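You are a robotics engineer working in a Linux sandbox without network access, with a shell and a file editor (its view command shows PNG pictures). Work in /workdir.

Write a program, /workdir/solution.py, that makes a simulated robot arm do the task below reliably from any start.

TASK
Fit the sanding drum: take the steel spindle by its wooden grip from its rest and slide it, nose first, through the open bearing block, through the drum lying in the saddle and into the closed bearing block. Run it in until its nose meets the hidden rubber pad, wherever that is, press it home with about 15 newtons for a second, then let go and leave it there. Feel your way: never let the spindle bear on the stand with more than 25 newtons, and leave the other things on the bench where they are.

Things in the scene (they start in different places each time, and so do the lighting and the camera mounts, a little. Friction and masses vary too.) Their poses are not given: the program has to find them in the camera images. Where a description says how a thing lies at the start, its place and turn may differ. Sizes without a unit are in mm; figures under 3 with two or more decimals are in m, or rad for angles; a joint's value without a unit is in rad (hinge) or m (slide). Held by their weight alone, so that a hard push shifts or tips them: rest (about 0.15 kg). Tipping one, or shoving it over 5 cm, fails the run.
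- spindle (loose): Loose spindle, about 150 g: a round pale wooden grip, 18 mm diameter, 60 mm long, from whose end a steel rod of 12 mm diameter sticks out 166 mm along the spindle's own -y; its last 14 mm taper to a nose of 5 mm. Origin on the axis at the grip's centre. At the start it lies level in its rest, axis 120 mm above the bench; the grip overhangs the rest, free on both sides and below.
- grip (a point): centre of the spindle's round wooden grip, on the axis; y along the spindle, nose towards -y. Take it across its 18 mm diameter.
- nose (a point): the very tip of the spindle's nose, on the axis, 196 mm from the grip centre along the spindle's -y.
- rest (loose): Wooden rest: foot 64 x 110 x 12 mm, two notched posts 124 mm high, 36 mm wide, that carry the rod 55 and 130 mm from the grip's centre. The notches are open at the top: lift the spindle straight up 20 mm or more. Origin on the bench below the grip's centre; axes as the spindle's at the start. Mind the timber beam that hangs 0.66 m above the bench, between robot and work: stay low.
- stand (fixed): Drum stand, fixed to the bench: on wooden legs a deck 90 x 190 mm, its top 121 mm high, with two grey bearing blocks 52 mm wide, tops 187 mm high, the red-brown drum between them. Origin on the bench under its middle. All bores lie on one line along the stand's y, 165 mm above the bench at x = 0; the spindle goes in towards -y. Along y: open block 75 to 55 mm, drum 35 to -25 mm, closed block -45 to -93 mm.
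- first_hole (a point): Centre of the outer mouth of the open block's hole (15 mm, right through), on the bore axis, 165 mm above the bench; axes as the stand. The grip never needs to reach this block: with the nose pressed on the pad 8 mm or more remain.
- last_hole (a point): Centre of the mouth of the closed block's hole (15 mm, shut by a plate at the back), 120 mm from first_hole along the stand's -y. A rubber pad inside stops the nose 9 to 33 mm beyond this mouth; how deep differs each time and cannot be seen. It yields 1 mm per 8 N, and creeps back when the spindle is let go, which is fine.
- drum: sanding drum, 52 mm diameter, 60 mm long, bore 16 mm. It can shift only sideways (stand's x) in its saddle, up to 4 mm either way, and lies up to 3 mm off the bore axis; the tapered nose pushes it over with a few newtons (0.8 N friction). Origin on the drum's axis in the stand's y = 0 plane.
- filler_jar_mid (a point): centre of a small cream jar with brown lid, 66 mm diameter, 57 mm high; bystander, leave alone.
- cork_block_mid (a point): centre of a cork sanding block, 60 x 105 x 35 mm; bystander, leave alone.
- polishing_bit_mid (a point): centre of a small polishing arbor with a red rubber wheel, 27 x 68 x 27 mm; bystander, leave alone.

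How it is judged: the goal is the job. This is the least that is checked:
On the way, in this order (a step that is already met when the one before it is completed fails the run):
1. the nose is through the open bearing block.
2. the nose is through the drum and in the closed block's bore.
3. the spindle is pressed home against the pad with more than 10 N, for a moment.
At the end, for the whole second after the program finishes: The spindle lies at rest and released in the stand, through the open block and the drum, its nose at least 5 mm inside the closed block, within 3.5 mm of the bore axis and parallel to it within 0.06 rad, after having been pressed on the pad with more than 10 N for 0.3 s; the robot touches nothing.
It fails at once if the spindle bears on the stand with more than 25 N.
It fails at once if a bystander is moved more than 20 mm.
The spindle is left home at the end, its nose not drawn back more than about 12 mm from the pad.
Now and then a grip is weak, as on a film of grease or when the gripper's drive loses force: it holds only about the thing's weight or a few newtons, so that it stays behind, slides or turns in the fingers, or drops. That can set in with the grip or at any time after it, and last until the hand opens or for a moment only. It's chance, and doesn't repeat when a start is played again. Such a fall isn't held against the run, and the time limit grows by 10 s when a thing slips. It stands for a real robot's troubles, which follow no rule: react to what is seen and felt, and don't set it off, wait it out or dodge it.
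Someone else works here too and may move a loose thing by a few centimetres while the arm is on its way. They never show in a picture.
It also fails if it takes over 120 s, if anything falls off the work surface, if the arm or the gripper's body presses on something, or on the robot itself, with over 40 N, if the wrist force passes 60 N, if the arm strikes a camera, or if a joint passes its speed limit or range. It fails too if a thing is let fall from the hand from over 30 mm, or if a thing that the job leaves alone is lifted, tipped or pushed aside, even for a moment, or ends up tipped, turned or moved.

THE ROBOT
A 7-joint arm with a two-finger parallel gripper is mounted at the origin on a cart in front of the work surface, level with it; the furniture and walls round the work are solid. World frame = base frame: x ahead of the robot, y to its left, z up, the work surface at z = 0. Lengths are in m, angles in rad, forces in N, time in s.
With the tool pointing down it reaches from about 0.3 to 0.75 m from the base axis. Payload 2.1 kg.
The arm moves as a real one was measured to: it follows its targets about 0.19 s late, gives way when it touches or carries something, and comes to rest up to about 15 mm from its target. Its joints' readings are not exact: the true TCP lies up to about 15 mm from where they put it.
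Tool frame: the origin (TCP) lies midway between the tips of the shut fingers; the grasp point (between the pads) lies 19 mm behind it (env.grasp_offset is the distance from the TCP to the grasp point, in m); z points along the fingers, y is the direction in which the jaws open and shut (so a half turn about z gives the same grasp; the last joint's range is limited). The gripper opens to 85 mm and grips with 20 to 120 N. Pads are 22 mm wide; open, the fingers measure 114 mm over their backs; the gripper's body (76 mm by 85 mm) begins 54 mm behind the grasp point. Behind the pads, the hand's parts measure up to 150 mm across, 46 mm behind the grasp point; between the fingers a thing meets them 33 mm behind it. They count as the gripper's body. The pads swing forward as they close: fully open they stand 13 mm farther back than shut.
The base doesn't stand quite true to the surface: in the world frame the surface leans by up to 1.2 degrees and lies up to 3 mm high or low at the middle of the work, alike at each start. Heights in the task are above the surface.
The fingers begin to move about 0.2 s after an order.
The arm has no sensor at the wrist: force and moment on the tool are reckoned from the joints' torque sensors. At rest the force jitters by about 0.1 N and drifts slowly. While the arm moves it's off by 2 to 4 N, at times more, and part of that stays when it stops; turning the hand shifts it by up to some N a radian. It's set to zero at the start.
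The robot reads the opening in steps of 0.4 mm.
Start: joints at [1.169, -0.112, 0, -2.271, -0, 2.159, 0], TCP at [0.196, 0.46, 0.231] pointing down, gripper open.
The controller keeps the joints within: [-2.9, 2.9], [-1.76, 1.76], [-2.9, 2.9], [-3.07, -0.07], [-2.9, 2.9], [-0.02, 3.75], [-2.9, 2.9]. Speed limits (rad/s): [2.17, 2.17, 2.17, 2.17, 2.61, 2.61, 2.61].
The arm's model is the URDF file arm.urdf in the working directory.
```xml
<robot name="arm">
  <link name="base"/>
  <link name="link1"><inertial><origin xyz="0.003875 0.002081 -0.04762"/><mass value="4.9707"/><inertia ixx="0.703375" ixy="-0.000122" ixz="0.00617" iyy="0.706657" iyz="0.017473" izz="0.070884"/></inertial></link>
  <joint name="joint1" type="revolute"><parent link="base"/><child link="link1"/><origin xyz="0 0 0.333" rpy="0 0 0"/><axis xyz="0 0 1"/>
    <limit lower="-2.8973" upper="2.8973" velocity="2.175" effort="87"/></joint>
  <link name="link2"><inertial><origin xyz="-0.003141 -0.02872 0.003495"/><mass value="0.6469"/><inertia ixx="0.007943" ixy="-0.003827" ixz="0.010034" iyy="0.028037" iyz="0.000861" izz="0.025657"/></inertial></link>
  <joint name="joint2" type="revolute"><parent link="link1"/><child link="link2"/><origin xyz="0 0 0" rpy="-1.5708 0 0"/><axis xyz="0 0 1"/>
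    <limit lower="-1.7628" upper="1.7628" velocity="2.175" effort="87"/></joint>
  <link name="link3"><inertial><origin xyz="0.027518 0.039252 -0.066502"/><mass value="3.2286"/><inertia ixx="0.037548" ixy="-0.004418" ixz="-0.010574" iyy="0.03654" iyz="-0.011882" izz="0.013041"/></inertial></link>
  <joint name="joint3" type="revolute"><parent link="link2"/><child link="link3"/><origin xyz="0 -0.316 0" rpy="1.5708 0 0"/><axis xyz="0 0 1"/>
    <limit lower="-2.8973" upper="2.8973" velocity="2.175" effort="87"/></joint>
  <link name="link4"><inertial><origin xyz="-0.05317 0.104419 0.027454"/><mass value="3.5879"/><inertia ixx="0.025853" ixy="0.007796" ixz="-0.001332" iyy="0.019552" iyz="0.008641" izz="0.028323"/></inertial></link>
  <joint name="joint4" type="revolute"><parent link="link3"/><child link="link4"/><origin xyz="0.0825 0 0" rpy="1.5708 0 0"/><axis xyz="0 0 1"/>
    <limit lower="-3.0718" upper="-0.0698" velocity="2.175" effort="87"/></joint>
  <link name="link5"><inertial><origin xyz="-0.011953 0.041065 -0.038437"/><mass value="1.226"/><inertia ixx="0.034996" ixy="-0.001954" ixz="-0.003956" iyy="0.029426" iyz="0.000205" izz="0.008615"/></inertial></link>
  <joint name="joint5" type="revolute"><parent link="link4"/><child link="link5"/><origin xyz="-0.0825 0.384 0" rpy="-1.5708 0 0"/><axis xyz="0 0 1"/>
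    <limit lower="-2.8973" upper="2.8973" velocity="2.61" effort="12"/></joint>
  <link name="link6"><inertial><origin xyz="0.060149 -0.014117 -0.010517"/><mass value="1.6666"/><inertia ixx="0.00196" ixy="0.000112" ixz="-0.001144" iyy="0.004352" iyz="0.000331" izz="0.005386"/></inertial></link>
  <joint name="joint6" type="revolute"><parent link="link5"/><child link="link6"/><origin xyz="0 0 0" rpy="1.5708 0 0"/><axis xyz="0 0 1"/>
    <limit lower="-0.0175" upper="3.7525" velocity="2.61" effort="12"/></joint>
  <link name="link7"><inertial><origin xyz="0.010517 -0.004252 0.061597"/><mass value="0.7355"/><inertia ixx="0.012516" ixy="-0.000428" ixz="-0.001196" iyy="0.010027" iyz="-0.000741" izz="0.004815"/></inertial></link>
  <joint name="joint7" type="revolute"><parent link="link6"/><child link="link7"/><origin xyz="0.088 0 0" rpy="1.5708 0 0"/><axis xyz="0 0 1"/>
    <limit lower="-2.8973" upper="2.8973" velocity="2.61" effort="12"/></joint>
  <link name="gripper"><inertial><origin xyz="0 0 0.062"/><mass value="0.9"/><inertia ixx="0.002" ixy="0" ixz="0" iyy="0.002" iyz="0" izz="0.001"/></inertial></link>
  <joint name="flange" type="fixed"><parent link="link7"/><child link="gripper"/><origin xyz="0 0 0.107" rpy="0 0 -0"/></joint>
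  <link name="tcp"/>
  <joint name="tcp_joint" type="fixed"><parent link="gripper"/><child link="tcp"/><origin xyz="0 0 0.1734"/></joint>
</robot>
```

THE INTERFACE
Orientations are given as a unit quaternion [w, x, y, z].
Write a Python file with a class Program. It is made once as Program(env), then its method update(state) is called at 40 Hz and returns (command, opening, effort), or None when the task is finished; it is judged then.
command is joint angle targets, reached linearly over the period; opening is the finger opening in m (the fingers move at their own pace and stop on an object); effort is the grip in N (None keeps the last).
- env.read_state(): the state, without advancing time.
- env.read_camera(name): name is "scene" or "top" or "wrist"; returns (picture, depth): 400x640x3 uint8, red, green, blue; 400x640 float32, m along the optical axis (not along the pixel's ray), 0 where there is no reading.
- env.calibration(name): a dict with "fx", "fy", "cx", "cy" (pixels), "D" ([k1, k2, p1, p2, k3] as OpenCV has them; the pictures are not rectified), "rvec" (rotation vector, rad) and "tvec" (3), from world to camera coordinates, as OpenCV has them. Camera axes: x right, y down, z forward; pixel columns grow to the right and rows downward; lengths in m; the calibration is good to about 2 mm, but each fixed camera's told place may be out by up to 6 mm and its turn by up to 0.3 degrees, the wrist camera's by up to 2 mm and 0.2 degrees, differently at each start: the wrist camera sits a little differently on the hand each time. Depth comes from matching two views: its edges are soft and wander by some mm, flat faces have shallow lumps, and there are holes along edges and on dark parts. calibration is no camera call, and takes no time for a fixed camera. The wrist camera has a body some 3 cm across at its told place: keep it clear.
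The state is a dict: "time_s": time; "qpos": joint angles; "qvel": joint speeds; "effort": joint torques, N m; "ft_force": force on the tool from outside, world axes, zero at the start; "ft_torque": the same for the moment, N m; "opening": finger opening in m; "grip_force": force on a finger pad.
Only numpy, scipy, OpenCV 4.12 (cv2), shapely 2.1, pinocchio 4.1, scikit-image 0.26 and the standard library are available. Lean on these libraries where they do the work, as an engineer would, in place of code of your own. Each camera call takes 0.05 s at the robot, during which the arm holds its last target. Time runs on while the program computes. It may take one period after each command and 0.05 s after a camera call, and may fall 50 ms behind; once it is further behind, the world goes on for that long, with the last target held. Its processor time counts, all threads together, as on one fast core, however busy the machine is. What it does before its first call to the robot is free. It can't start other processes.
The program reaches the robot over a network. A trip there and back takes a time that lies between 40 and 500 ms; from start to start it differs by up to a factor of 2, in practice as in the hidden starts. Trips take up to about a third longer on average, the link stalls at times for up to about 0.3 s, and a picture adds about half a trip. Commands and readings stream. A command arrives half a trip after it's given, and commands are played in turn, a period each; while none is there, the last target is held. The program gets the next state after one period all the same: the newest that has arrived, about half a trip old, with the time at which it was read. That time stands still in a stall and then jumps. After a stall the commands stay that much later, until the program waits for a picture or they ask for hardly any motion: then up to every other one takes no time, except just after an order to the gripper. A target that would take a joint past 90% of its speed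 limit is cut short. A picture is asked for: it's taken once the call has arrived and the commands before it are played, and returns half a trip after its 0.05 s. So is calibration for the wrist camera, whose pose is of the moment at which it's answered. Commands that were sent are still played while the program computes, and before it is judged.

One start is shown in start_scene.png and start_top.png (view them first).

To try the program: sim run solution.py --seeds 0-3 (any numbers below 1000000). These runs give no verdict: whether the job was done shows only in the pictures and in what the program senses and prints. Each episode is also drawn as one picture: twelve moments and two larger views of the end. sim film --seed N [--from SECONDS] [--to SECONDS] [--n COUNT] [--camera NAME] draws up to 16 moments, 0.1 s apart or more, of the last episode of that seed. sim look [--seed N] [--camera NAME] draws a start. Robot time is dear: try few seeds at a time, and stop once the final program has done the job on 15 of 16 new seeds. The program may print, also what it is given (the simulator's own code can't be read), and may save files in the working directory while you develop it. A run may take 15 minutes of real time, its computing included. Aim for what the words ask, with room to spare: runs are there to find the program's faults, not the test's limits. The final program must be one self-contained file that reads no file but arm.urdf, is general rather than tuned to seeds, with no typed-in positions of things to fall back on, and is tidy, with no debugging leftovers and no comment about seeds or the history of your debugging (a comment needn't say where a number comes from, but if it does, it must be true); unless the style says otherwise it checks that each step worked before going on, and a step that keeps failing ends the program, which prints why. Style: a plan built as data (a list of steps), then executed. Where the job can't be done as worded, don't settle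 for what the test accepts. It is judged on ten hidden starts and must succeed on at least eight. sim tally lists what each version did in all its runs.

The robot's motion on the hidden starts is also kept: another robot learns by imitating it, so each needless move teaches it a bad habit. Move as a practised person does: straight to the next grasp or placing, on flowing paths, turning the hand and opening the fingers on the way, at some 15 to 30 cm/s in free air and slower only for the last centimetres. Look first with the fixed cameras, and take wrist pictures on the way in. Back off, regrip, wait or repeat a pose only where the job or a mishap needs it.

View /workdir/start_scene.png

View /workdir/start_top.png

```bash
cd /workdir; ls -la; sim --help; cat arm.urdf | head -5; nproc; python3 -V; which python
```

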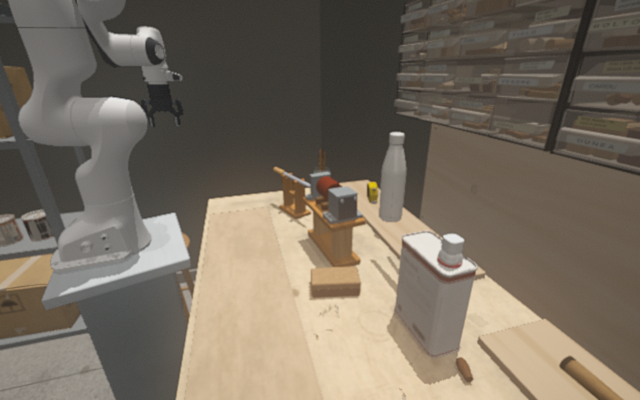

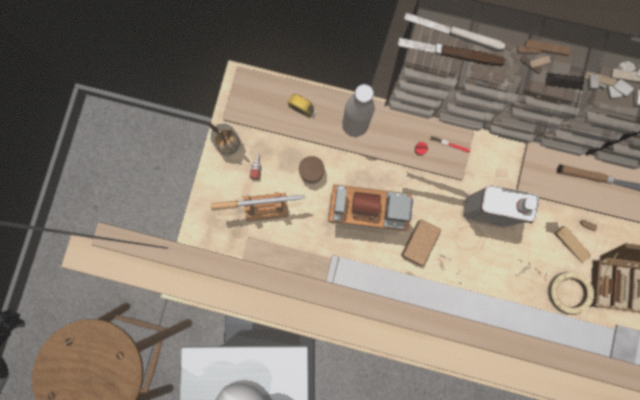

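```text
total 720
drwxr-xr-x  3 agent agent   4096 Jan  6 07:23 .
drwxr-xr-x 23 root  root    4096 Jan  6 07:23 ..
-rw-r--r--  1 agent agent   3563 Jan  1  1970 arm.urdf
drwxr-xr-x  2 agent agent   4096 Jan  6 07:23 pics
-rw-r--r--  1 agent agent 336009 Jan  1  1970 start_scene.png
-rw-r--r--  1 agent agent 377048 Jan  1  1970 start_top.png
usage: sim [-h] {run,look,film,tally} ...

positional arguments:
  {run,look,film,tally}

options:
  -h, --help            show this help message and exit
<robot name="arm">
  <link name="base"/>
  <link name="link1"><inertial><origin xyz="0.003875 0.002081 -0.04762"/><mass value="4.9707"/><inertia ixx="0.703375" ixy="-0.000122" ixz="0.00617" iyy="0.706657" iyz="0.017473" izz="0.070884"/></inertial></link>
  <joint name="joint1" type="revolute"><parent link="base"/><child link="link1"/><origin xyz="0 0 0.333" rpy="0 0 0"/><axis xyz="0 0 1"/>
    <limit lower="-2.8973" upper="2.8973" velocity="2.175" effort="87"/></joint>
4
Python 3.13.15
/bin/python
```

```bash
cd /workdir; for c in run look film tally; do sim $c --help; done; ls pics; python -c "import matplotlib; print(matplotlib.__version__)"; python -c "import PIL; print(PIL.__version__)"; pip list 2>/dev/null
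```

```text
usage: sim run [-h] [--seeds SEEDS] [--film] program

positional arguments:
  program

options:
  -h, --help     show this help message and exit
  --seeds SEEDS
  --film
usage: sim look [-h] [--seed SEED] [--camera CAMERA]

options:
  -h, --help       show this help message and exit
  --seed SEED
  --camera CAMERA
usage: sim film [-h] [--seed SEED] [--from START] [--to STOP] [--n N]
                [--camera CAMERA]

options:
  -h, --help       show this help message and exit
  --seed SEED
  --from START
  --to STOP
  --n N
  --camera CAMERA
usage: sim tally [-h] [program]

positional arguments:
  program

options:
  -h, --help  show this help message and exit
12.3.0
Traceback (most recent call last):
  File "<string>", line 1, in <module>
    import matplotlib; print(matplotlib.__version__)
    ^^^^^^^^^^^^^^^^^
ModuleNotFoundError: No module named 'matplotlib'
```

```bash
cd /workdir; mkdir -p dev data; cat > dev/grab.py <<'E'
import numpy as np, pickle, time, os
class Program:
    def __init__(s, env):
        s.env=env
        d={}
        d['s0']=env.read_state()
        for c in ('scene','top','wrist'):
            d[c]=env.read_camera(c)+(env.calibration(c),)
            print(c, env.read_state()['time_s'], d[c][2])
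        print(d['s0'], env.grasp_offset, [a for a in dir(env) if not a.startswith('_')])
        n=len([f for f in os.listdir('data') if f.startswith('g')])
        pickle.dump(d,open('data/g_%d.pkl'%(int(abs(d['top'][2]['tvec'][0])*1e7)),'wb'))
        print('saved',int(abs(d['top'][2]['tvec'][0])*1e7))
    def update(s,st): return None
E
time sim run dev/grab.py --seeds 0-7; ls data pics
```

```text
seed 0: ran (3.03 s)
  peaks (forces smoothed over 0.04 s; joint_speed as a share of its limit): {'wrist_N': 0.06, 'joint_speed': 0.0}
  printed:
    scene 0.3583 {'fx': 300.4020917286922, 'fy': 300.4020917286922, 'cx': 315.0635071391026, 'cy': 192.85880641969862, 'D': array([0.0064254, 0.       , 0.       , 0.       , 0.       ]), 'rvec': array([ 1.89677516, -0.48807357,  0.28199713]), 'tvec': array([-0.51365441,  0.15481017,  0.85882982])}
    top 0.8167 {'fx': 559.3048447827507, 'fy': 559.3048447827507, 'cx': 304.59101725901894, 'cy': 202.40416651127643, 'D': array([0.04068282, 0.        , 0.        , 0.        , 0.        ]), 'rvec': array([ 2.16347756, -2.15824834,  0.11848111]), 'tvec': array([-0.14314548,  0.52945458,  1.37297425])}
    wrist 1.5833 {'fx': 435.5419402859448, 'fy': 435.5419402859448, 'cx': 317.59007625654556, 'cy': 196.73542357240248, 'D': array([-0.06826399,  0.        ,  0.        ,  0.        ,  0.        ]), 'rvec': array([-0.61052666, -2.99350789, -0.42689697]), 'tvec': array([ 0.0029519 , -0.51800044,  0.23901882])}
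    {'time_s': 0.0, 'qpos': array([ 1.16898587e+00, -1.12514661e-01, -2.56181158e-04, -2.26988797e+00,
           -1.12235519e-07,  2.15933111e+00,  2.53918884e-05]), 'qvel': array([-8.69428206e-04,  4.67885074e-05, -7.86222456e-04,  4.03424535e-04,
            4.54527516e-04,  1.27548584e-03,  1.74560052e-04]), 'effort': array([ -0.11617313, -26.2029065 ,  -0.21108129,  22.08540583,
             0.57289569,   2.34833683,  -0.06035508]), 'ft_force': array([0., 0., 0.]), 'ft_torque': array([-0.00313657, -0.00202885, -0.00471789]), 'grip_force': 0.0, 'opening': 0.085426} 0.0187 ['PlanningError', 'calibration', 'grasp_offset', 'read_camera', 'read_state']
    saved 1431454
seed 1: ran (2.86 s)
  peaks (forces smoothed over 0.04 s; joint_speed as a share of its limit): {'wrist_N': 0.06, 'joint_speed': 0.0}
  printed:
    scene 0.2917 {'fx': 300.4020917286922, 'fy': 300.4020917286922, 'cx': 315.0635071391026, 'cy': 192.85880641969862, 'D': array([0.0064254, 0.       , 0.       , 0.       , 0.       ]), 'rvec': array([ 1.90623693, -0.47867934,  0.31236156]), 'tvec': array([-0.53699734,  0.15086138,  0.82962944])}
    top 0.725 {'fx': 559.3048447827507, 'fy': 559.3048447827507, 'cx': 304.59101725901894, 'cy': 202.40416651127643, 'D': array([0.04068282, 0.        , 0.        , 0.        , 0.        ]), 'rvec': array([ 2.15464405, -2.1965948 ,  0.09680555]), 'tvec': array([-0.149959  ,  0.49815445,  1.38035996])}
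    wrist 1.4083 {'fx': 435.5419402859448, 'fy': 435.5419402859448, 'cx': 317.59007625654556, 'cy': 196.73542357240248, 'D': array([-0.06826399,  0.        ,  0.        ,  0.        ,  0.        ]), 'rvec': array([-0.61052598, -2.99350807, -0.42689713]), 'tvec': array([ 0.00295268, -0.51800013,  0.23901782])}
    {'time_s': 0.0, 'qpos': array([ 1.16900220e+00, -1.12499695e-01, -2.78954270e-04, -2.26990423e+00,
            4.50068266e-06,  2.15937430e+00, -6.88480656e-06]), 'qvel': array([-0.00074843,  0.00035409,  0.00079249,  0.00111927,  0.0005584 ,
            0.00064739,  0.00041163]), 'effort': array([ -0.11495201, -26.19382024,  -0.2067132 ,  22.096222  ,
             0.58098961,   2.35182659,  -0.06049734]), 'ft_force': array([0., 0., 0.]), 'ft_torque': array([ 0.00465567, -0.01065195,  0.00315149]), 'grip_force': 0.0, 'opening': 0.085426} 0.0187 ['PlanningError', 'calibration', 'grasp_offset', 'read_camera', 'read_state']
    saved 1499589
seed 2: ran (2.38 s)
  peaks (forces smoothed over 0.04 s; joint_speed as a share of its limit): {'wrist_N': 0.06, 'joint_speed': 0.0}
  printed:
    scene 0.2167 {'fx': 300.4020917286922, 'fy': 300.4020917286922, 'cx': 315.0635071391026, 'cy': 192.85880641969862, 'D': array([0.0064254, 0.       , 0.       , 0.       , 0.       ]), 'rvec': array([ 1.91835812, -0.46768102,  0.31193225]), 'tvec': array([-0.52398293,  0.13340452,  0.86034244])}
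    top 0.5 {'fx': 559.3048447827507, 'fy': 559.3048447827507, 'cx': 304.59101725901894, 'cy': 202.40416651127643, 'D': array([0.04068282, 0.        , 0.        , 0.        , 0.        ]), 'rvec': array([ 2.12723037, -2.19199076,  0.10782589]), 'tvec': array([-0.13836122,  0.51835838,  1.40127159])}
    wrist 0.9833 {'fx': 435.5419402859448, 'fy': 435.5419402859448, 'cx': 317.59007625654556, 'cy': 196.73542357240248, 'D': array([-0.06826399,  0.        ,  0.        ,  0.        ,  0.        ]), 'rvec': array([-0.61052705, -2.99350786, -0.42689683]), 'tvec': array([ 0.00295185, -0.51799919,  0.23901766])}
    {'time_s': 0.0, 'qpos': array([ 1.16902417e+00, -1.12499137e-01, -2.68451716e-04, -2.26988950e+00,
           -1.32655567e-05,  2.15938740e+00,  3.99791083e-06]), 'qvel': array([ 0.00047387,  0.00068424,  0.00039497, -0.00019983,  0.00045625,
            0.00022517,  0.00015584]), 'effort': array([ -0.11633705, -26.20216039,  -0.22029333,  22.08530672,
             0.57538497,   2.3489535 ,  -0.0701833 ]), 'ft_force': array([0., 0., 0.]), 'ft_torque': array([ 0.00117251,  0.00611708, -0.00333159]), 'grip_force': 0.0, 'opening': 0.085426} 0.0187 ['PlanningError', 'calibration', 'grasp_offset', 'read_camera', 'read_state']
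    saved 1383612
seed 3: ran (3.08 s)
  peaks (forces smoothed over 0.04 s; joint_speed as a share of its limit): {'wrist_N': 0.06, 'joint_speed': 0.0}
  printed:
    scene 0.35 {'fx': 300.4020917286922, 'fy': 300.4020917286922, 'cx': 315.0635071391026, 'cy': 192.85880641969862, 'D': array([0.0064254, 0.       , 0.       , 0.       , 0.       ]), 'rvec': array([ 1.91654044, -0.42686224,  0.31608539]), 'tvec': array([-0.51673451,  0.13782204,  0.8555627 ])}
    top 0.85 {'fx': 559.3048447827507, 'fy': 559.3048447827507, 'cx': 304.59101725901894, 'cy': 202.40416651127643, 'D': array([0.04068282, 0.        , 0.        , 0.        , 0.        ]), 'rvec': array([ 2.15344682, -2.18153311,  0.09486656]), 'tvec': array([-0.14794809,  0.51150123,  1.40152043])}
    wrist 1.625 {'fx': 435.5419402859448, 'fy': 435.5419402859448, 'cx': 317.59007625654556, 'cy': 196.73542357240248, 'D': array([-0.06826399,  0.        ,  0.        ,  0.        ,  0.        ]), 'rvec': array([-0.61052624, -2.99350808, -0.42689648]), 'tvec': array([ 0.002952  , -0.51799963,  0.23901835])}
    {'time_s': 0.0, 'qpos': array([ 1.16900834e+00, -1.12502075e-01, -2.84761648e-04, -2.26989135e+00,
            2.64786244e-05,  2.15936569e+00,  9.14710597e-06]), 'qvel': array([ 4.19387620e-05,  8.47555828e-04, -2.64220024e-04, -7.16766576e-06,
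            5.53537669e-05, -4.84191593e-04,  4.79326545e-05]), 'effort': array([ -0.10711213, -26.19828025,  -0.21554949,  22.07700867,
             0.57514874,   2.35422739,  -0.058601  ]), 'ft_force': array([0., 0., 0.]), 'ft_torque': array([-0.00309855, -0.00430754, -0.00658698]), 'grip_force': 0.0, 'opening': 0.085426} 0.0187 ['PlanningError', 'calibration', 'grasp_offset', 'read_camera', 'read_state']
    saved 1479480
seed 4: ran (2.81 s)
  peaks (forces smoothed over 0.04 s; joint_speed as a share of its limit): {'wrist_N': 0.06, 'joint_speed': 0.0}
  printed:
    scene 0.275 {'fx': 300.4020917286922, 'fy': 300.4020917286922, 'cx': 315.0635071391026, 'cy': 192.85880641969862, 'D': array([0.0064254, 0.       , 0.       , 0.       , 0.       ]), 'rvec': array([ 1.94326367, -0.48010244,  0.30912394]), 'tvec': array([-0.53115499,  0.13746715,  0.84281221])}
    top 0.7083 {'fx': 559.3048447827507, 'fy': 559.3048447827507, 'cx': 304.59101725901894, 'cy': 202.40416651127643, 'D': array([0.04068282, 0.        , 0.        , 0.        , 0.        ]), 'rvec': array([ 2.12647175, -2.19747538,  0.12634466]), 'tvec': array([-0.14682443,  0.53852597,  1.36270317])}
    wrist 1.3833 {'fx': 435.5419402859448, 'fy': 435.5419402859448, 'cx': 317.59007625654556, 'cy': 196.73542357240248, 'D': array([-0.06826399,  0.        ,  0.        ,  0.        ,  0.        ]), 'rvec': array([-0.61052618, -2.99350797, -0.42689673]), 'tvec': array([ 0.0029533 , -0.51800036,  0.23901768])}
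    {'time_s': 0.0, 'qpos': array([ 1.16900604e+00, -1.12499008e-01, -2.73062924e-04, -2.26987826e+00,
            7.90703510e-06,  2.15936458e+00, -2.62891022e-05]), 'qvel': array([-2.81200468e-04,  2.20307198e-05, -4.80808511e-04,  5.98578319e-04,
            3.72714994e-04, -1.46468902e-04,  4.57871938e-05]), 'effort': array([ -0.11307629, -26.20951395,  -0.21886991,  22.08697303,
             0.57101529,   2.36091537,  -0.07238445]), 'ft_force': array([0., 0., 0.]), 'ft_torque': array([ 0.01223477, -0.00878752,  0.01313874]), 'grip_force': 0.0, 'opening': 0.085426} 0.0187 ['PlanningError', 'calibration', 'grasp_offset', 'read_camera', 'read_state']
    saved 1468244
seed 5: ran (2.33 s)
  peaks (forces smoothed over 0.04 s; joint_speed as a share of its limit): {'wrist_N': 0.06, 'joint_speed': 0.0}
  printed:
    scene 0.2083 {'fx': 300.4020917286922, 'fy': 300.4020917286922, 'cx': 315.0635071391026, 'cy': 192.85880641969862, 'D': array([0.0064254, 0.       , 0.       , 0.       , 0.       ]), 'rvec': array([ 1.87664013, -0.49567933,  0.31723605]), 'tvec': array([-0.53113991,  0.17982295,  0.81540656])}
    top 0.4833 {'fx': 559.3048447827507, 'fy': 559.3048447827507, 'cx': 304.59101725901894, 'cy': 202.40416651127643, 'D': array([0.04068282, 0.        , 0.        , 0.        , 0.        ]), 'rvec': array([ 2.13555147, -2.17880405,  0.1279091 ]), 'tvec': array([-0.1472922,  0.5228274,  1.3932925])}
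    wrist 0.95 {'fx': 435.5419402859448, 'fy': 435.5419402859448, 'cx': 317.59007625654556, 'cy': 196.73542357240248, 'D': array([-0.06826399,  0.        ,  0.        ,  0.        ,  0.        ]), 'rvec': array([-0.6105262 , -2.99350803, -0.42689688]), 'tvec': array([ 0.00295139, -0.51799933,  0.23901827])}
    {'time_s': 0.0, 'qpos': array([ 1.16900957e+00, -1.12516323e-01, -2.77308979e-04, -2.26991625e+00,
            1.10091071e-05,  2.15934406e+00, -3.12349812e-05]), 'qvel': array([-0.00044782, -0.00034401,  0.0001507 ,  0.00039053,  0.00042009,
           -0.00102435, -0.00043397]), 'effort': array([ -0.10928643, -26.21172084,  -0.21054221,  22.07282632,
             0.56937565,   2.34669694,  -0.05664711]), 'ft_force': array([0., 0., 0.]), 'ft_torque': array([-0.00103398,  0.00276763,  0.00443655]), 'grip_force': 0.0, 'opening': 0.085426} 0.0187 ['PlanningError', 'calibration', 'grasp_offset', 'read_camera', 'read_state']
    saved 1472921
seed 6: ran (3.26 s)
  peaks (forces smoothed over 0.04 s; joint_speed as a share of its limit): {'wrist_N': 0.06, 'joint_speed': 0.0}
  printed:
    scene 0.3417 {'fx': 300.4020917286922, 'fy': 300.4020917286922, 'cx': 315.0635071391026, 'cy': 192.85880641969862, 'D': array([0.0064254, 0.       , 0.       , 0.       , 0.       ]), 'rvec': array([ 1.9115879 , -0.4892016 ,  0.29447578]), 'tvec': array([-0.52541667,  0.1750235 ,  0.835149  ])}
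    top 0.825 {'fx': 559.3048447827507, 'fy': 559.3048447827507, 'cx': 304.59101725901894, 'cy': 202.40416651127643, 'D': array([0.04068282, 0.        , 0.        , 0.        , 0.        ]), 'rvec': array([ 2.18691069, -2.1364475 ,  0.10593127]), 'tvec': array([-0.17574305,  0.5036553 ,  1.40206032])}
    wrist 1.8167 {'fx': 435.5419402859448, 'fy': 435.5419402859448, 'cx': 317.59007625654556, 'cy': 196.73542357240248, 'D': array([-0.06826399,  0.        ,  0.        ,  0.        ,  0.        ]), 'rvec': array([-0.6105261 , -2.9935078 , -0.42689691]), 'tvec': array([ 0.00295263, -0.51799998,  0.23901793])}
    {'time_s': 0.0, 'qpos': array([ 1.16898440e+00, -1.12519005e-01, -2.77898795e-04, -2.26989836e+00,
           -1.86923946e-05,  2.15938458e+00, -2.98135989e-06]), 'qvel': array([ 1.25951291e-05, -4.27474265e-05, -3.64980533e-04,  6.59784441e-04,
            2.23771505e-04, -1.97023880e-04,  1.24150155e-04]), 'effort': array([ -0.1053707 , -26.19429109,  -0.21069352,  22.08703582,
             0.56536067,   2.35361099,  -0.06684119]), 'ft_force': array([0., 0., 0.]), 'ft_torque': array([0.00538261, 0.00195879, 0.00249649]), 'grip_force': 0.0, 'opening': 0.085426} 0.0187 ['PlanningError', 'calibration', 'grasp_offset', 'read_camera', 'read_state']
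    saved 1757430
seed 7: ran (2.48 s)
  peaks (forces smoothed over 0.04 s; joint_speed as a share of its limit): {'wrist_N': 0.06, 'joint_speed': 0.0}
  printed:
    scene 0.2333 {'fx': 300.4020917286922, 'fy': 300.4020917286922, 'cx': 315.0635071391026, 'cy': 192.85880641969862, 'D': array([0.0064254, 0.       , 0.       , 0.       , 0.       ]), 'rvec': array([ 1.86720423, -0.50810625,  0.32693919]), 'tvec': array([-0.53284115,  0.17448751,  0.83248502])}
    top 0.5667 {'fx': 559.3048447827507, 'fy': 559.3048447827507, 'cx': 304.59101725901894, 'cy': 202.40416651127643, 'D': array([0.04068282, 0.        , 0.        , 0.        , 0.        ]), 'rvec': array([ 2.16570482, -2.19777527,  0.12760054]), 'tvec': array([-0.17197067,  0.50817966,  1.37013684])}
    wrist 1.0833 {'fx': 435.5419402859448, 'fy': 435.5419402859448, 'cx': 317.59007625654556, 'cy': 196.73542357240248, 'D': array([-0.06826399,  0.        ,  0.        ,  0.        ,  0.        ]), 'rvec': array([-0.61052583, -2.99350813, -0.42689649]), 'tvec': array([ 0.00295392, -0.51799968,  0.23901659])}
    {'time_s': 0.0, 'qpos': array([ 1.16899038e+00, -1.12498451e-01, -2.81378143e-04, -2.26992252e+00,
            8.03867363e-06,  2.15934935e+00, -3.83970822e-06]), 'qvel': array([-4.49694013e-06,  4.62122053e-04,  5.78131522e-04, -7.08060152e-05,
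            3.60277624e-04,  3.43012147e-04, -2.64082355e-04]), 'effort': array([ -0.09752903, -26.20846086,  -0.22580537,  22.09544419,
             0.57034722,   2.33856817,  -0.05968726]), 'ft_force': array([0., 0., 0.]), 'ft_torque': array([-0.00657041,  0.00440011,  0.01192017]), 'grip_force': 0.0, 'opening': 0.085426} 0.0187 ['PlanningError', 'calibration', 'grasp_offset', 'read_camera', 'read_state']
    saved 1719706
8 run
data:
g_1383612.pkl
g_1431454.pkl
g_1468244.pkl
g_1472921.pkl
g_1479480.pkl
g_1499589.pkl
g_1719706.pkl
g_1757430.pkl

pics:

real	0m44.169s
user	0m0.063s
sys	0m0.015s
```

```bash
cd /workdir; i=0; for k in 1431454 1499589 1383612 1479480 1468244 1472921 1757430 1719706; do mv data/g_$k.pkl data/s$i.pkl; i=$((i+1)); done
cat > dev/v1.py <<'E'
import numpy as np, pickle, cv2
ims=[]
for i in range(8):
    d=pickle.load(open(f'data/s{i}.pkl','rb'))
    ims.append(cv2.resize(d['top'][0][110:290,160:480],None,fx=2.5,fy=2.5,interpolation=cv2.INTER_CUBIC))
cv2.imwrite('pics/tops.png',np.vstack([np.hstack(ims[i:i+2]) for i in range(0,8,2)])[...,::-1])
d=pickle.load(open('data/s0.pkl','rb'))
rows=[]
for c,r in (('scene',(0.4,1.4)),('top',(1.1,1.5)),('wrist',(0.05,0.6))):
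    im,dep,cal=d[c]
    dv=cv2.applyColorMap(np.uint8(np.clip((dep-r[0])/(r[1]-r[0]),0,1)*255),cv2.COLORMAP_TURBO); dv[dep==0]=0
    rows.append(np.hstack([im[...,::-1],dv]))
    R=cv2.Rodrigues(cal['rvec'])[0]; print(c,-R.T@cal['tvec'],R)
cv2.imwrite('pics/dep.png',np.vstack(rows))
E
python dev/v1.py; ls run
```

View /workdir/pics/tops.png

View /workdir/pics/dep.png

```text
scene [ 0.12798816 -0.90207562  0.44189854] [[ 0.8866559  -0.46105681 -0.03560806]
 [-0.19942466 -0.31176491 -0.92899539]
 [ 0.41721831  0.83080037 -0.3683743 ]]
top [ 0.37059418 -0.14793139  1.42360365] [[ 0.00265056 -0.99998828 -0.0040506 ]
 [-0.99353573 -0.00217371 -0.11349899]
 [ 0.11348886  0.00432525 -0.99352985]]
wrist [0.17121286 0.39501298 0.37431813] [[-9.20111987e-01  3.91655230e-01 -3.36068393e-04]
 [ 3.75948673e-01  8.83452633e-01  2.79596210e-01]
 [ 1.09802218e-01  2.57133479e-01 -9.60117621e-01]]
ls: cannot access 'run': No such file or directory
```

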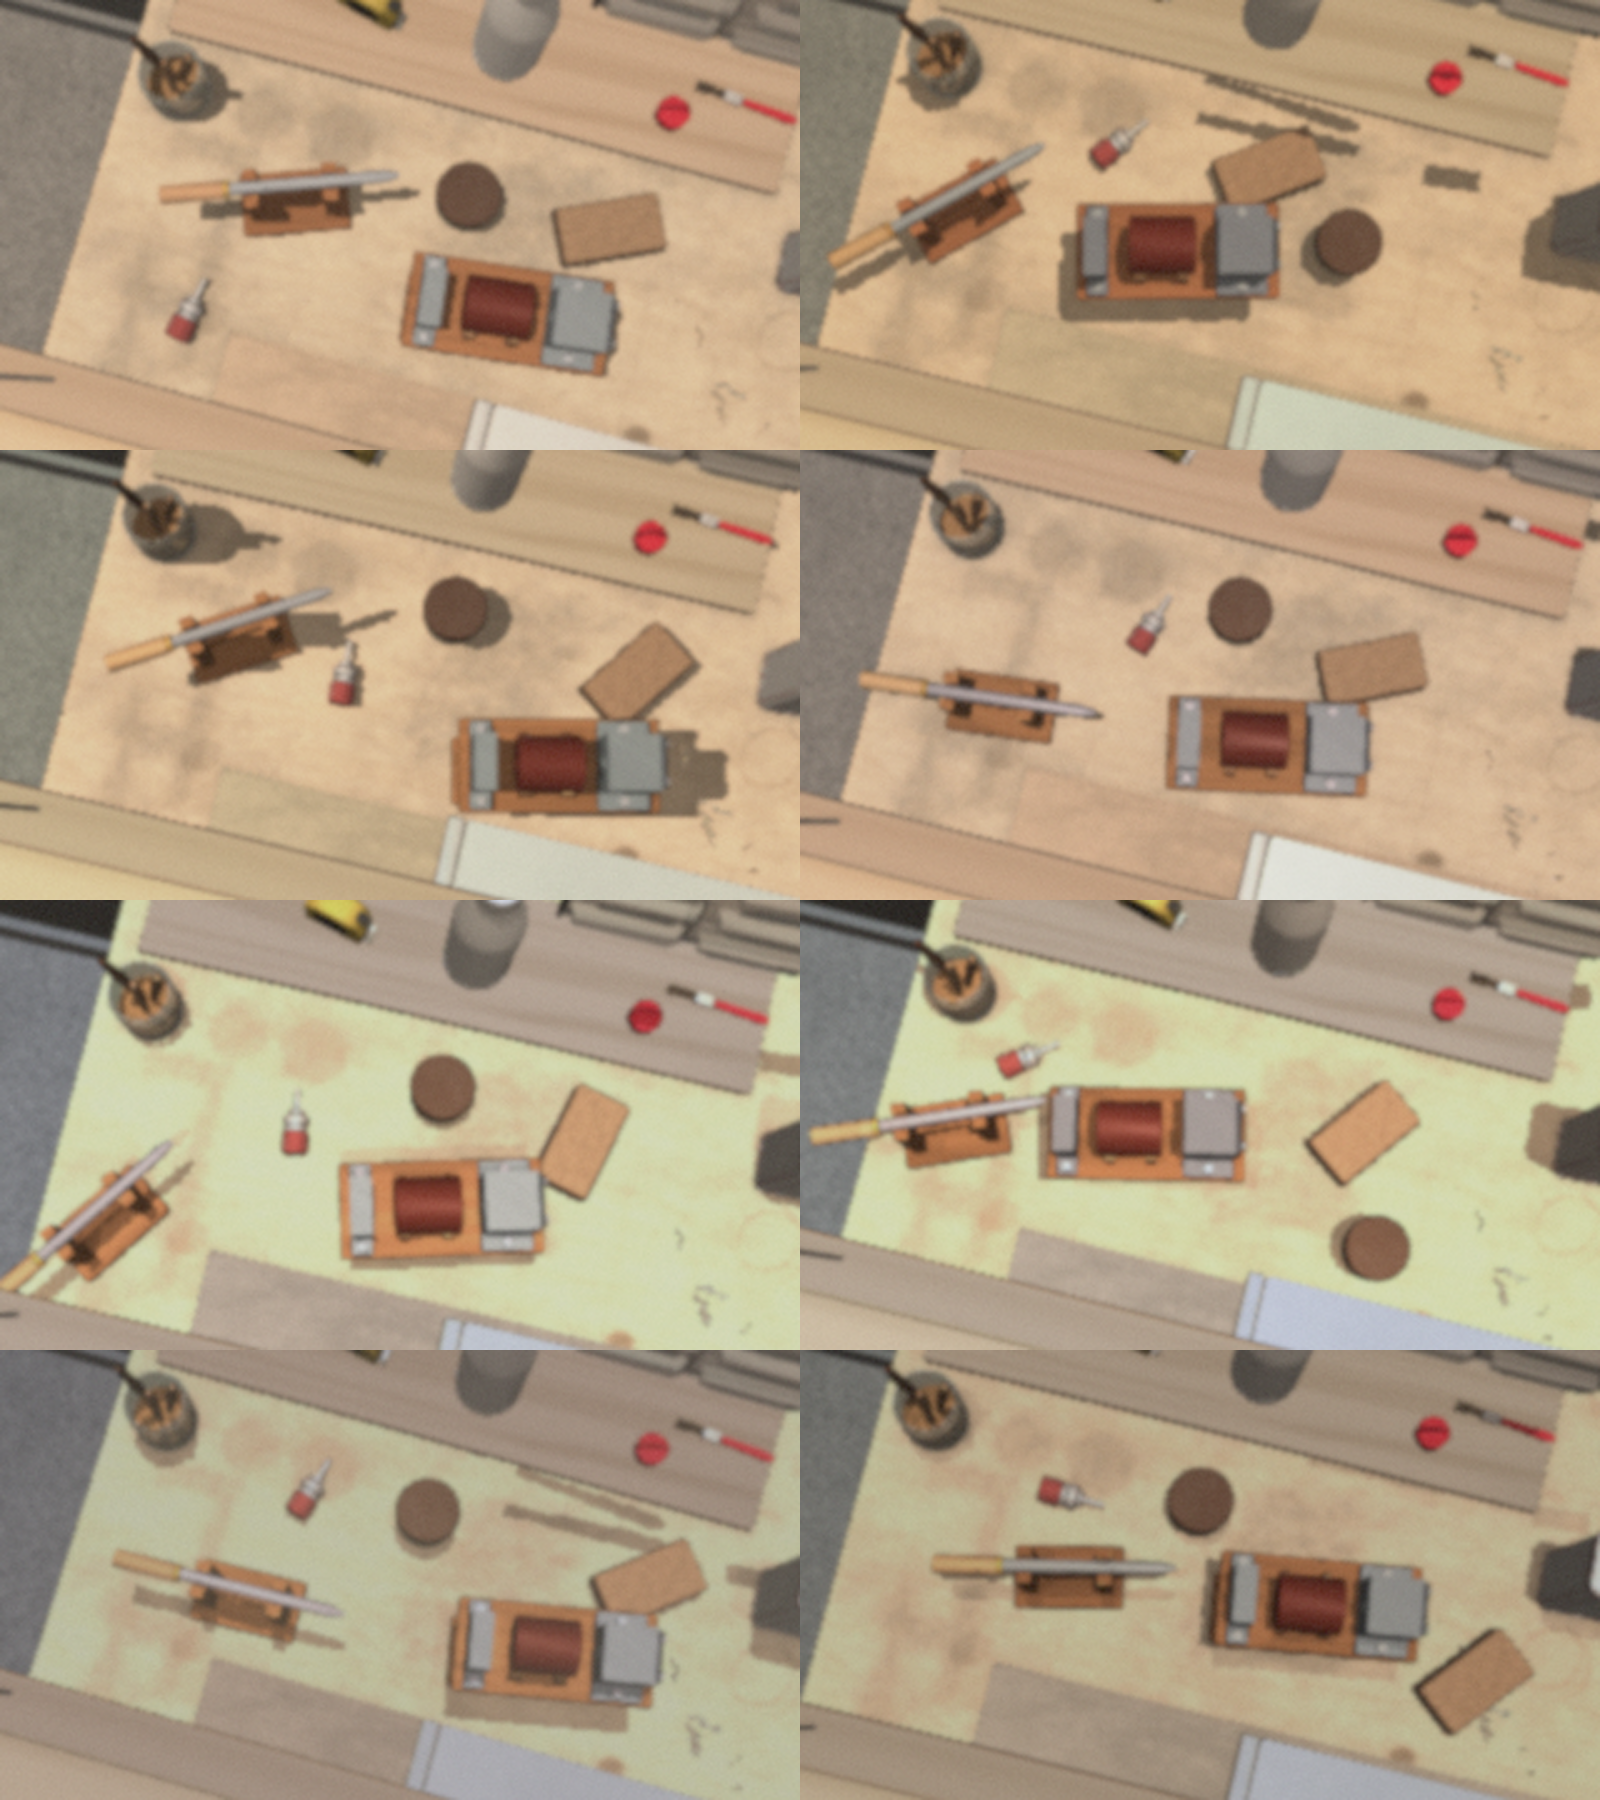

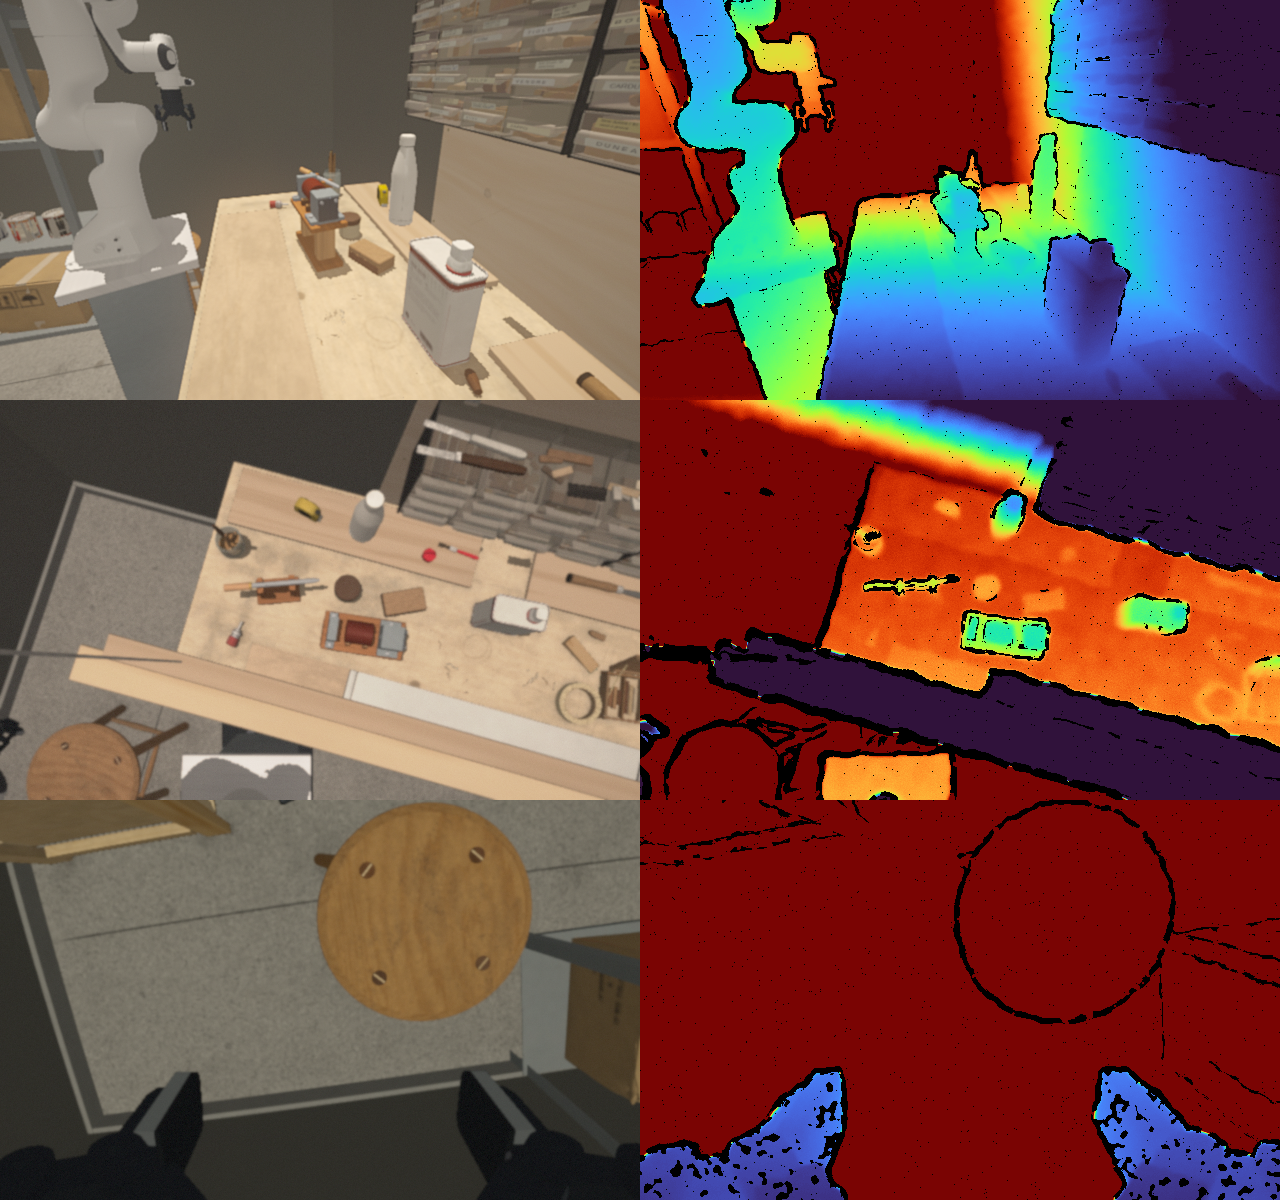

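```bash
cd /workdir; cat > dev/common.py <<'E'
import numpy as np, pickle, cv2
def cloud(dep,cal):
    K=np.array([[cal['fx'],0,cal['cx']],[0,cal['fy'],cal['cy']],[0,0,1]])
    u,v=np.meshgrid(np.arange(640.),np.arange(400.))
    n=cv2.undistortPoints(np.stack([u,v],-1).reshape(-1,1,2),K,cal['D']).reshape(400,640,2)
    P=np.dstack([n,np.ones((400,640))])*dep[...,None]
    R=cv2.Rodrigues(cal['rvec'])[0]
    return (P-cal['tvec'])@R
E
cat > dev/v2.py <<'E'
import sys; sys.path.insert(0,'dev')
from common import *
import pinocchio as pin
m=pin.buildModelFromUrdf('arm.urdf'); da=m.createData()
outs=[]
for i in range(8):
    d=pickle.load(open(f'data/s{i}.pkl','rb'))
    P=cloud(d['top'][1],d['top'][2]); ok=d['top'][1]>0
    Q=P[ok]; s=Q[(Q[:,0]>.35)&(Q[:,0]<.65)&(Q[:,1]>-.4)&(Q[:,1]<.3)&(abs(Q[:,2])<.03)]
    for it in range(6):
        A=np.c_[s[:,0]-.5,s[:,1],np.ones(len(s))]; c=np.linalg.lstsq(A,s[:,2],rcond=None)[0]; r=s[:,2]-A@c; s=s[abs(r)<2.2*r.std()]
    print(i,c,r.std())
    if i<2:
        img=np.zeros((900,750,3),np.uint8)
        for cam in ('top','scene'):
            P=cloud(d[cam][1],d[cam][2]); ok=(d[cam][1]>0)&(P[...,2]>-.05)
            Q=P[ok]; Q=Q[np.argsort(Q[:,2])]
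            col=cv2.applyColorMap(np.uint8(np.clip(Q[:,2]/0.9,0,1)*255)[:,None],cv2.COLORMAP_TURBO)[:,0]
            if i==1 and cam=='top' : continue
            if i==0 and cam=='scene': continue
            for p,cc in zip(Q,col): cv2.circle(img,(int((p[0]+.3)*500),int((0.9-p[1])*500)),1,[int(x) for x in cc],-1)
        for x in np.arange(-.2,1.2,.2): cv2.line(img,(int((x+.3)*500),0),(int((x+.3)*500),900),(90,90,90)); cv2.putText(img,'%.1f'%x,(int((x+.3)*500),15),0,.5,(255,255,255))
        for y in np.arange(-.8,.9,.2): cv2.line(img,(0,int((.9-y)*500)),(750,int((.9-y)*500)),(90,90,90)); cv2.putText(img,'%.1f'%y,(0,int((.9-y)*500)),0,.5,(255,255,255))
        outs.append(img)
    P=cloud(d['top'][1],d['top'][2]);Q=P[d['top'][1]>0]
    if i==0:
      for y in (-.2,0,.1,.2,.3):
        b=Q[(abs(Q[:,1]-y)<.004)&(Q[:,2]>.5)&(Q[:,0]<.5)]; b=b[np.argsort(b[:,0])]
        print(y,b[::12][:,[0,2]].round(3).tolist())
cv2.imwrite('pics/map.png',np.hstack(outs))
pin.framesForwardKinematics(m,da,d['s0']['qpos']); T=da.oMf[m.getFrameId('tcp')].homogeneous
cal=d['wrist'][2]; R=cv2.Rodrigues(cal['rvec'])[0]; C=np.eye(4); C[:3,:3]=R.T; C[:3,3]=-R.T@cal['tvec']
print(T.round(4)); print((np.linalg.inv(T)@C).round(4))
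E
python dev/v2.py
```

View /workdir/pics/map.png

```text
0 [-0.0240223   0.00294767  0.0013829 ] 0.005163141832677407
-0.2 [[0.262, 0.695], [0.269, 0.725], [0.271, 0.734], [0.274, 0.735], [0.275, 0.738], [0.277, 0.736], [0.279, 0.735], [0.282, 0.735], [0.283, 0.737], [0.285, 0.735], [0.288, 0.735], [0.289, 0.737], [0.291, 0.737], [0.294, 0.738], [0.296, 0.74], [0.299, 0.746], [0.301, 0.753], [0.304, 0.757], [0.306, 0.757], [0.308, 0.759], [0.31, 0.759], [0.312, 0.758], [0.313, 0.759], [0.316, 0.759], [0.318, 0.757], [0.32, 0.758], [0.321, 0.759], [0.324, 0.759], [0.326, 0.757], [0.327, 0.76], [0.329, 0.756], [0.331, 0.75], [0.333, 0.737], [0.334, 0.667], [0.336, 0.696], [0.338, 0.669]]
0 [[0.316, 0.691], [0.322, 0.726], [0.325, 0.733], [0.327, 0.734], [0.329, 0.738], [0.332, 0.733], [0.335, 0.735], [0.337, 0.735], [0.338, 0.737], [0.341, 0.737], [0.343, 0.736], [0.345, 0.735], [0.347, 0.738], [0.349, 0.741], [0.352, 0.747], [0.355, 0.749], [0.358, 0.757], [0.36, 0.758], [0.361, 0.761], [0.364, 0.759], [0.366, 0.759], [0.368, 0.758], [0.37, 0.763], [0.372, 0.76], [0.374, 0.773], [0.375, 0.767], [0.377, 0.761], [0.379, 0.764], [0.38, 0.753]]
0.1 [[0.335, 0.663], [0.345, 0.721], [0.35, 0.733], [0.352, 0.737], [0.354, 0.737], [0.356, 0.736], [0.359, 0.736], [0.36, 0.739], [0.362, 0.738], [0.365, 0.737], [0.367, 0.736], [0.37, 0.736], [0.371, 0.736], [0.373, 0.737], [0.374, 0.741], [0.385, 0.782], [0.387, 0.774]]
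0.2 [[0.375, 0.58]]
0.3 []
1 [-0.01031326  0.00799191 -0.00924603] 0.005583467931994491
2 [-0.00914713  0.00596009  0.00565689] 0.0044190850454963945
3 [-0.02236705 -0.00369672 -0.00625988] 0.0057813272432792355
4 [-0.01075816  0.0055034   0.00230385] 0.004442653269846633
5 [-0.00834342  0.00350563 -0.01177744] 0.005641336784950208
6 [-0.00624679 -0.00082774  0.00254217] 0.004441396042415516
7 [ 0.00562147  0.00245933 -0.00295021] 0.004133598670737464
[[ 3.913e-01  9.202e-01  7.000e-04  1.959e-01]
 [ 9.202e-01 -3.913e-01  1.800e-03  4.606e-01]
 [ 1.900e-03 -0.000e+00 -1.000e+00  2.322e-01]
 [ 0.000e+00  0.000e+00  0.000e+00  1.000e+00]]
[[ 3.000e-04  9.607e-01  2.777e-01 -6.970e-02]
 [-1.000e+00  2.000e-04  5.000e-04  3.000e-03]
 [ 4.000e-04 -2.777e-01  9.607e-01 -1.423e-01]
 [ 0.000e+00  0.000e+00  0.000e+00  1.000e+00]]
```

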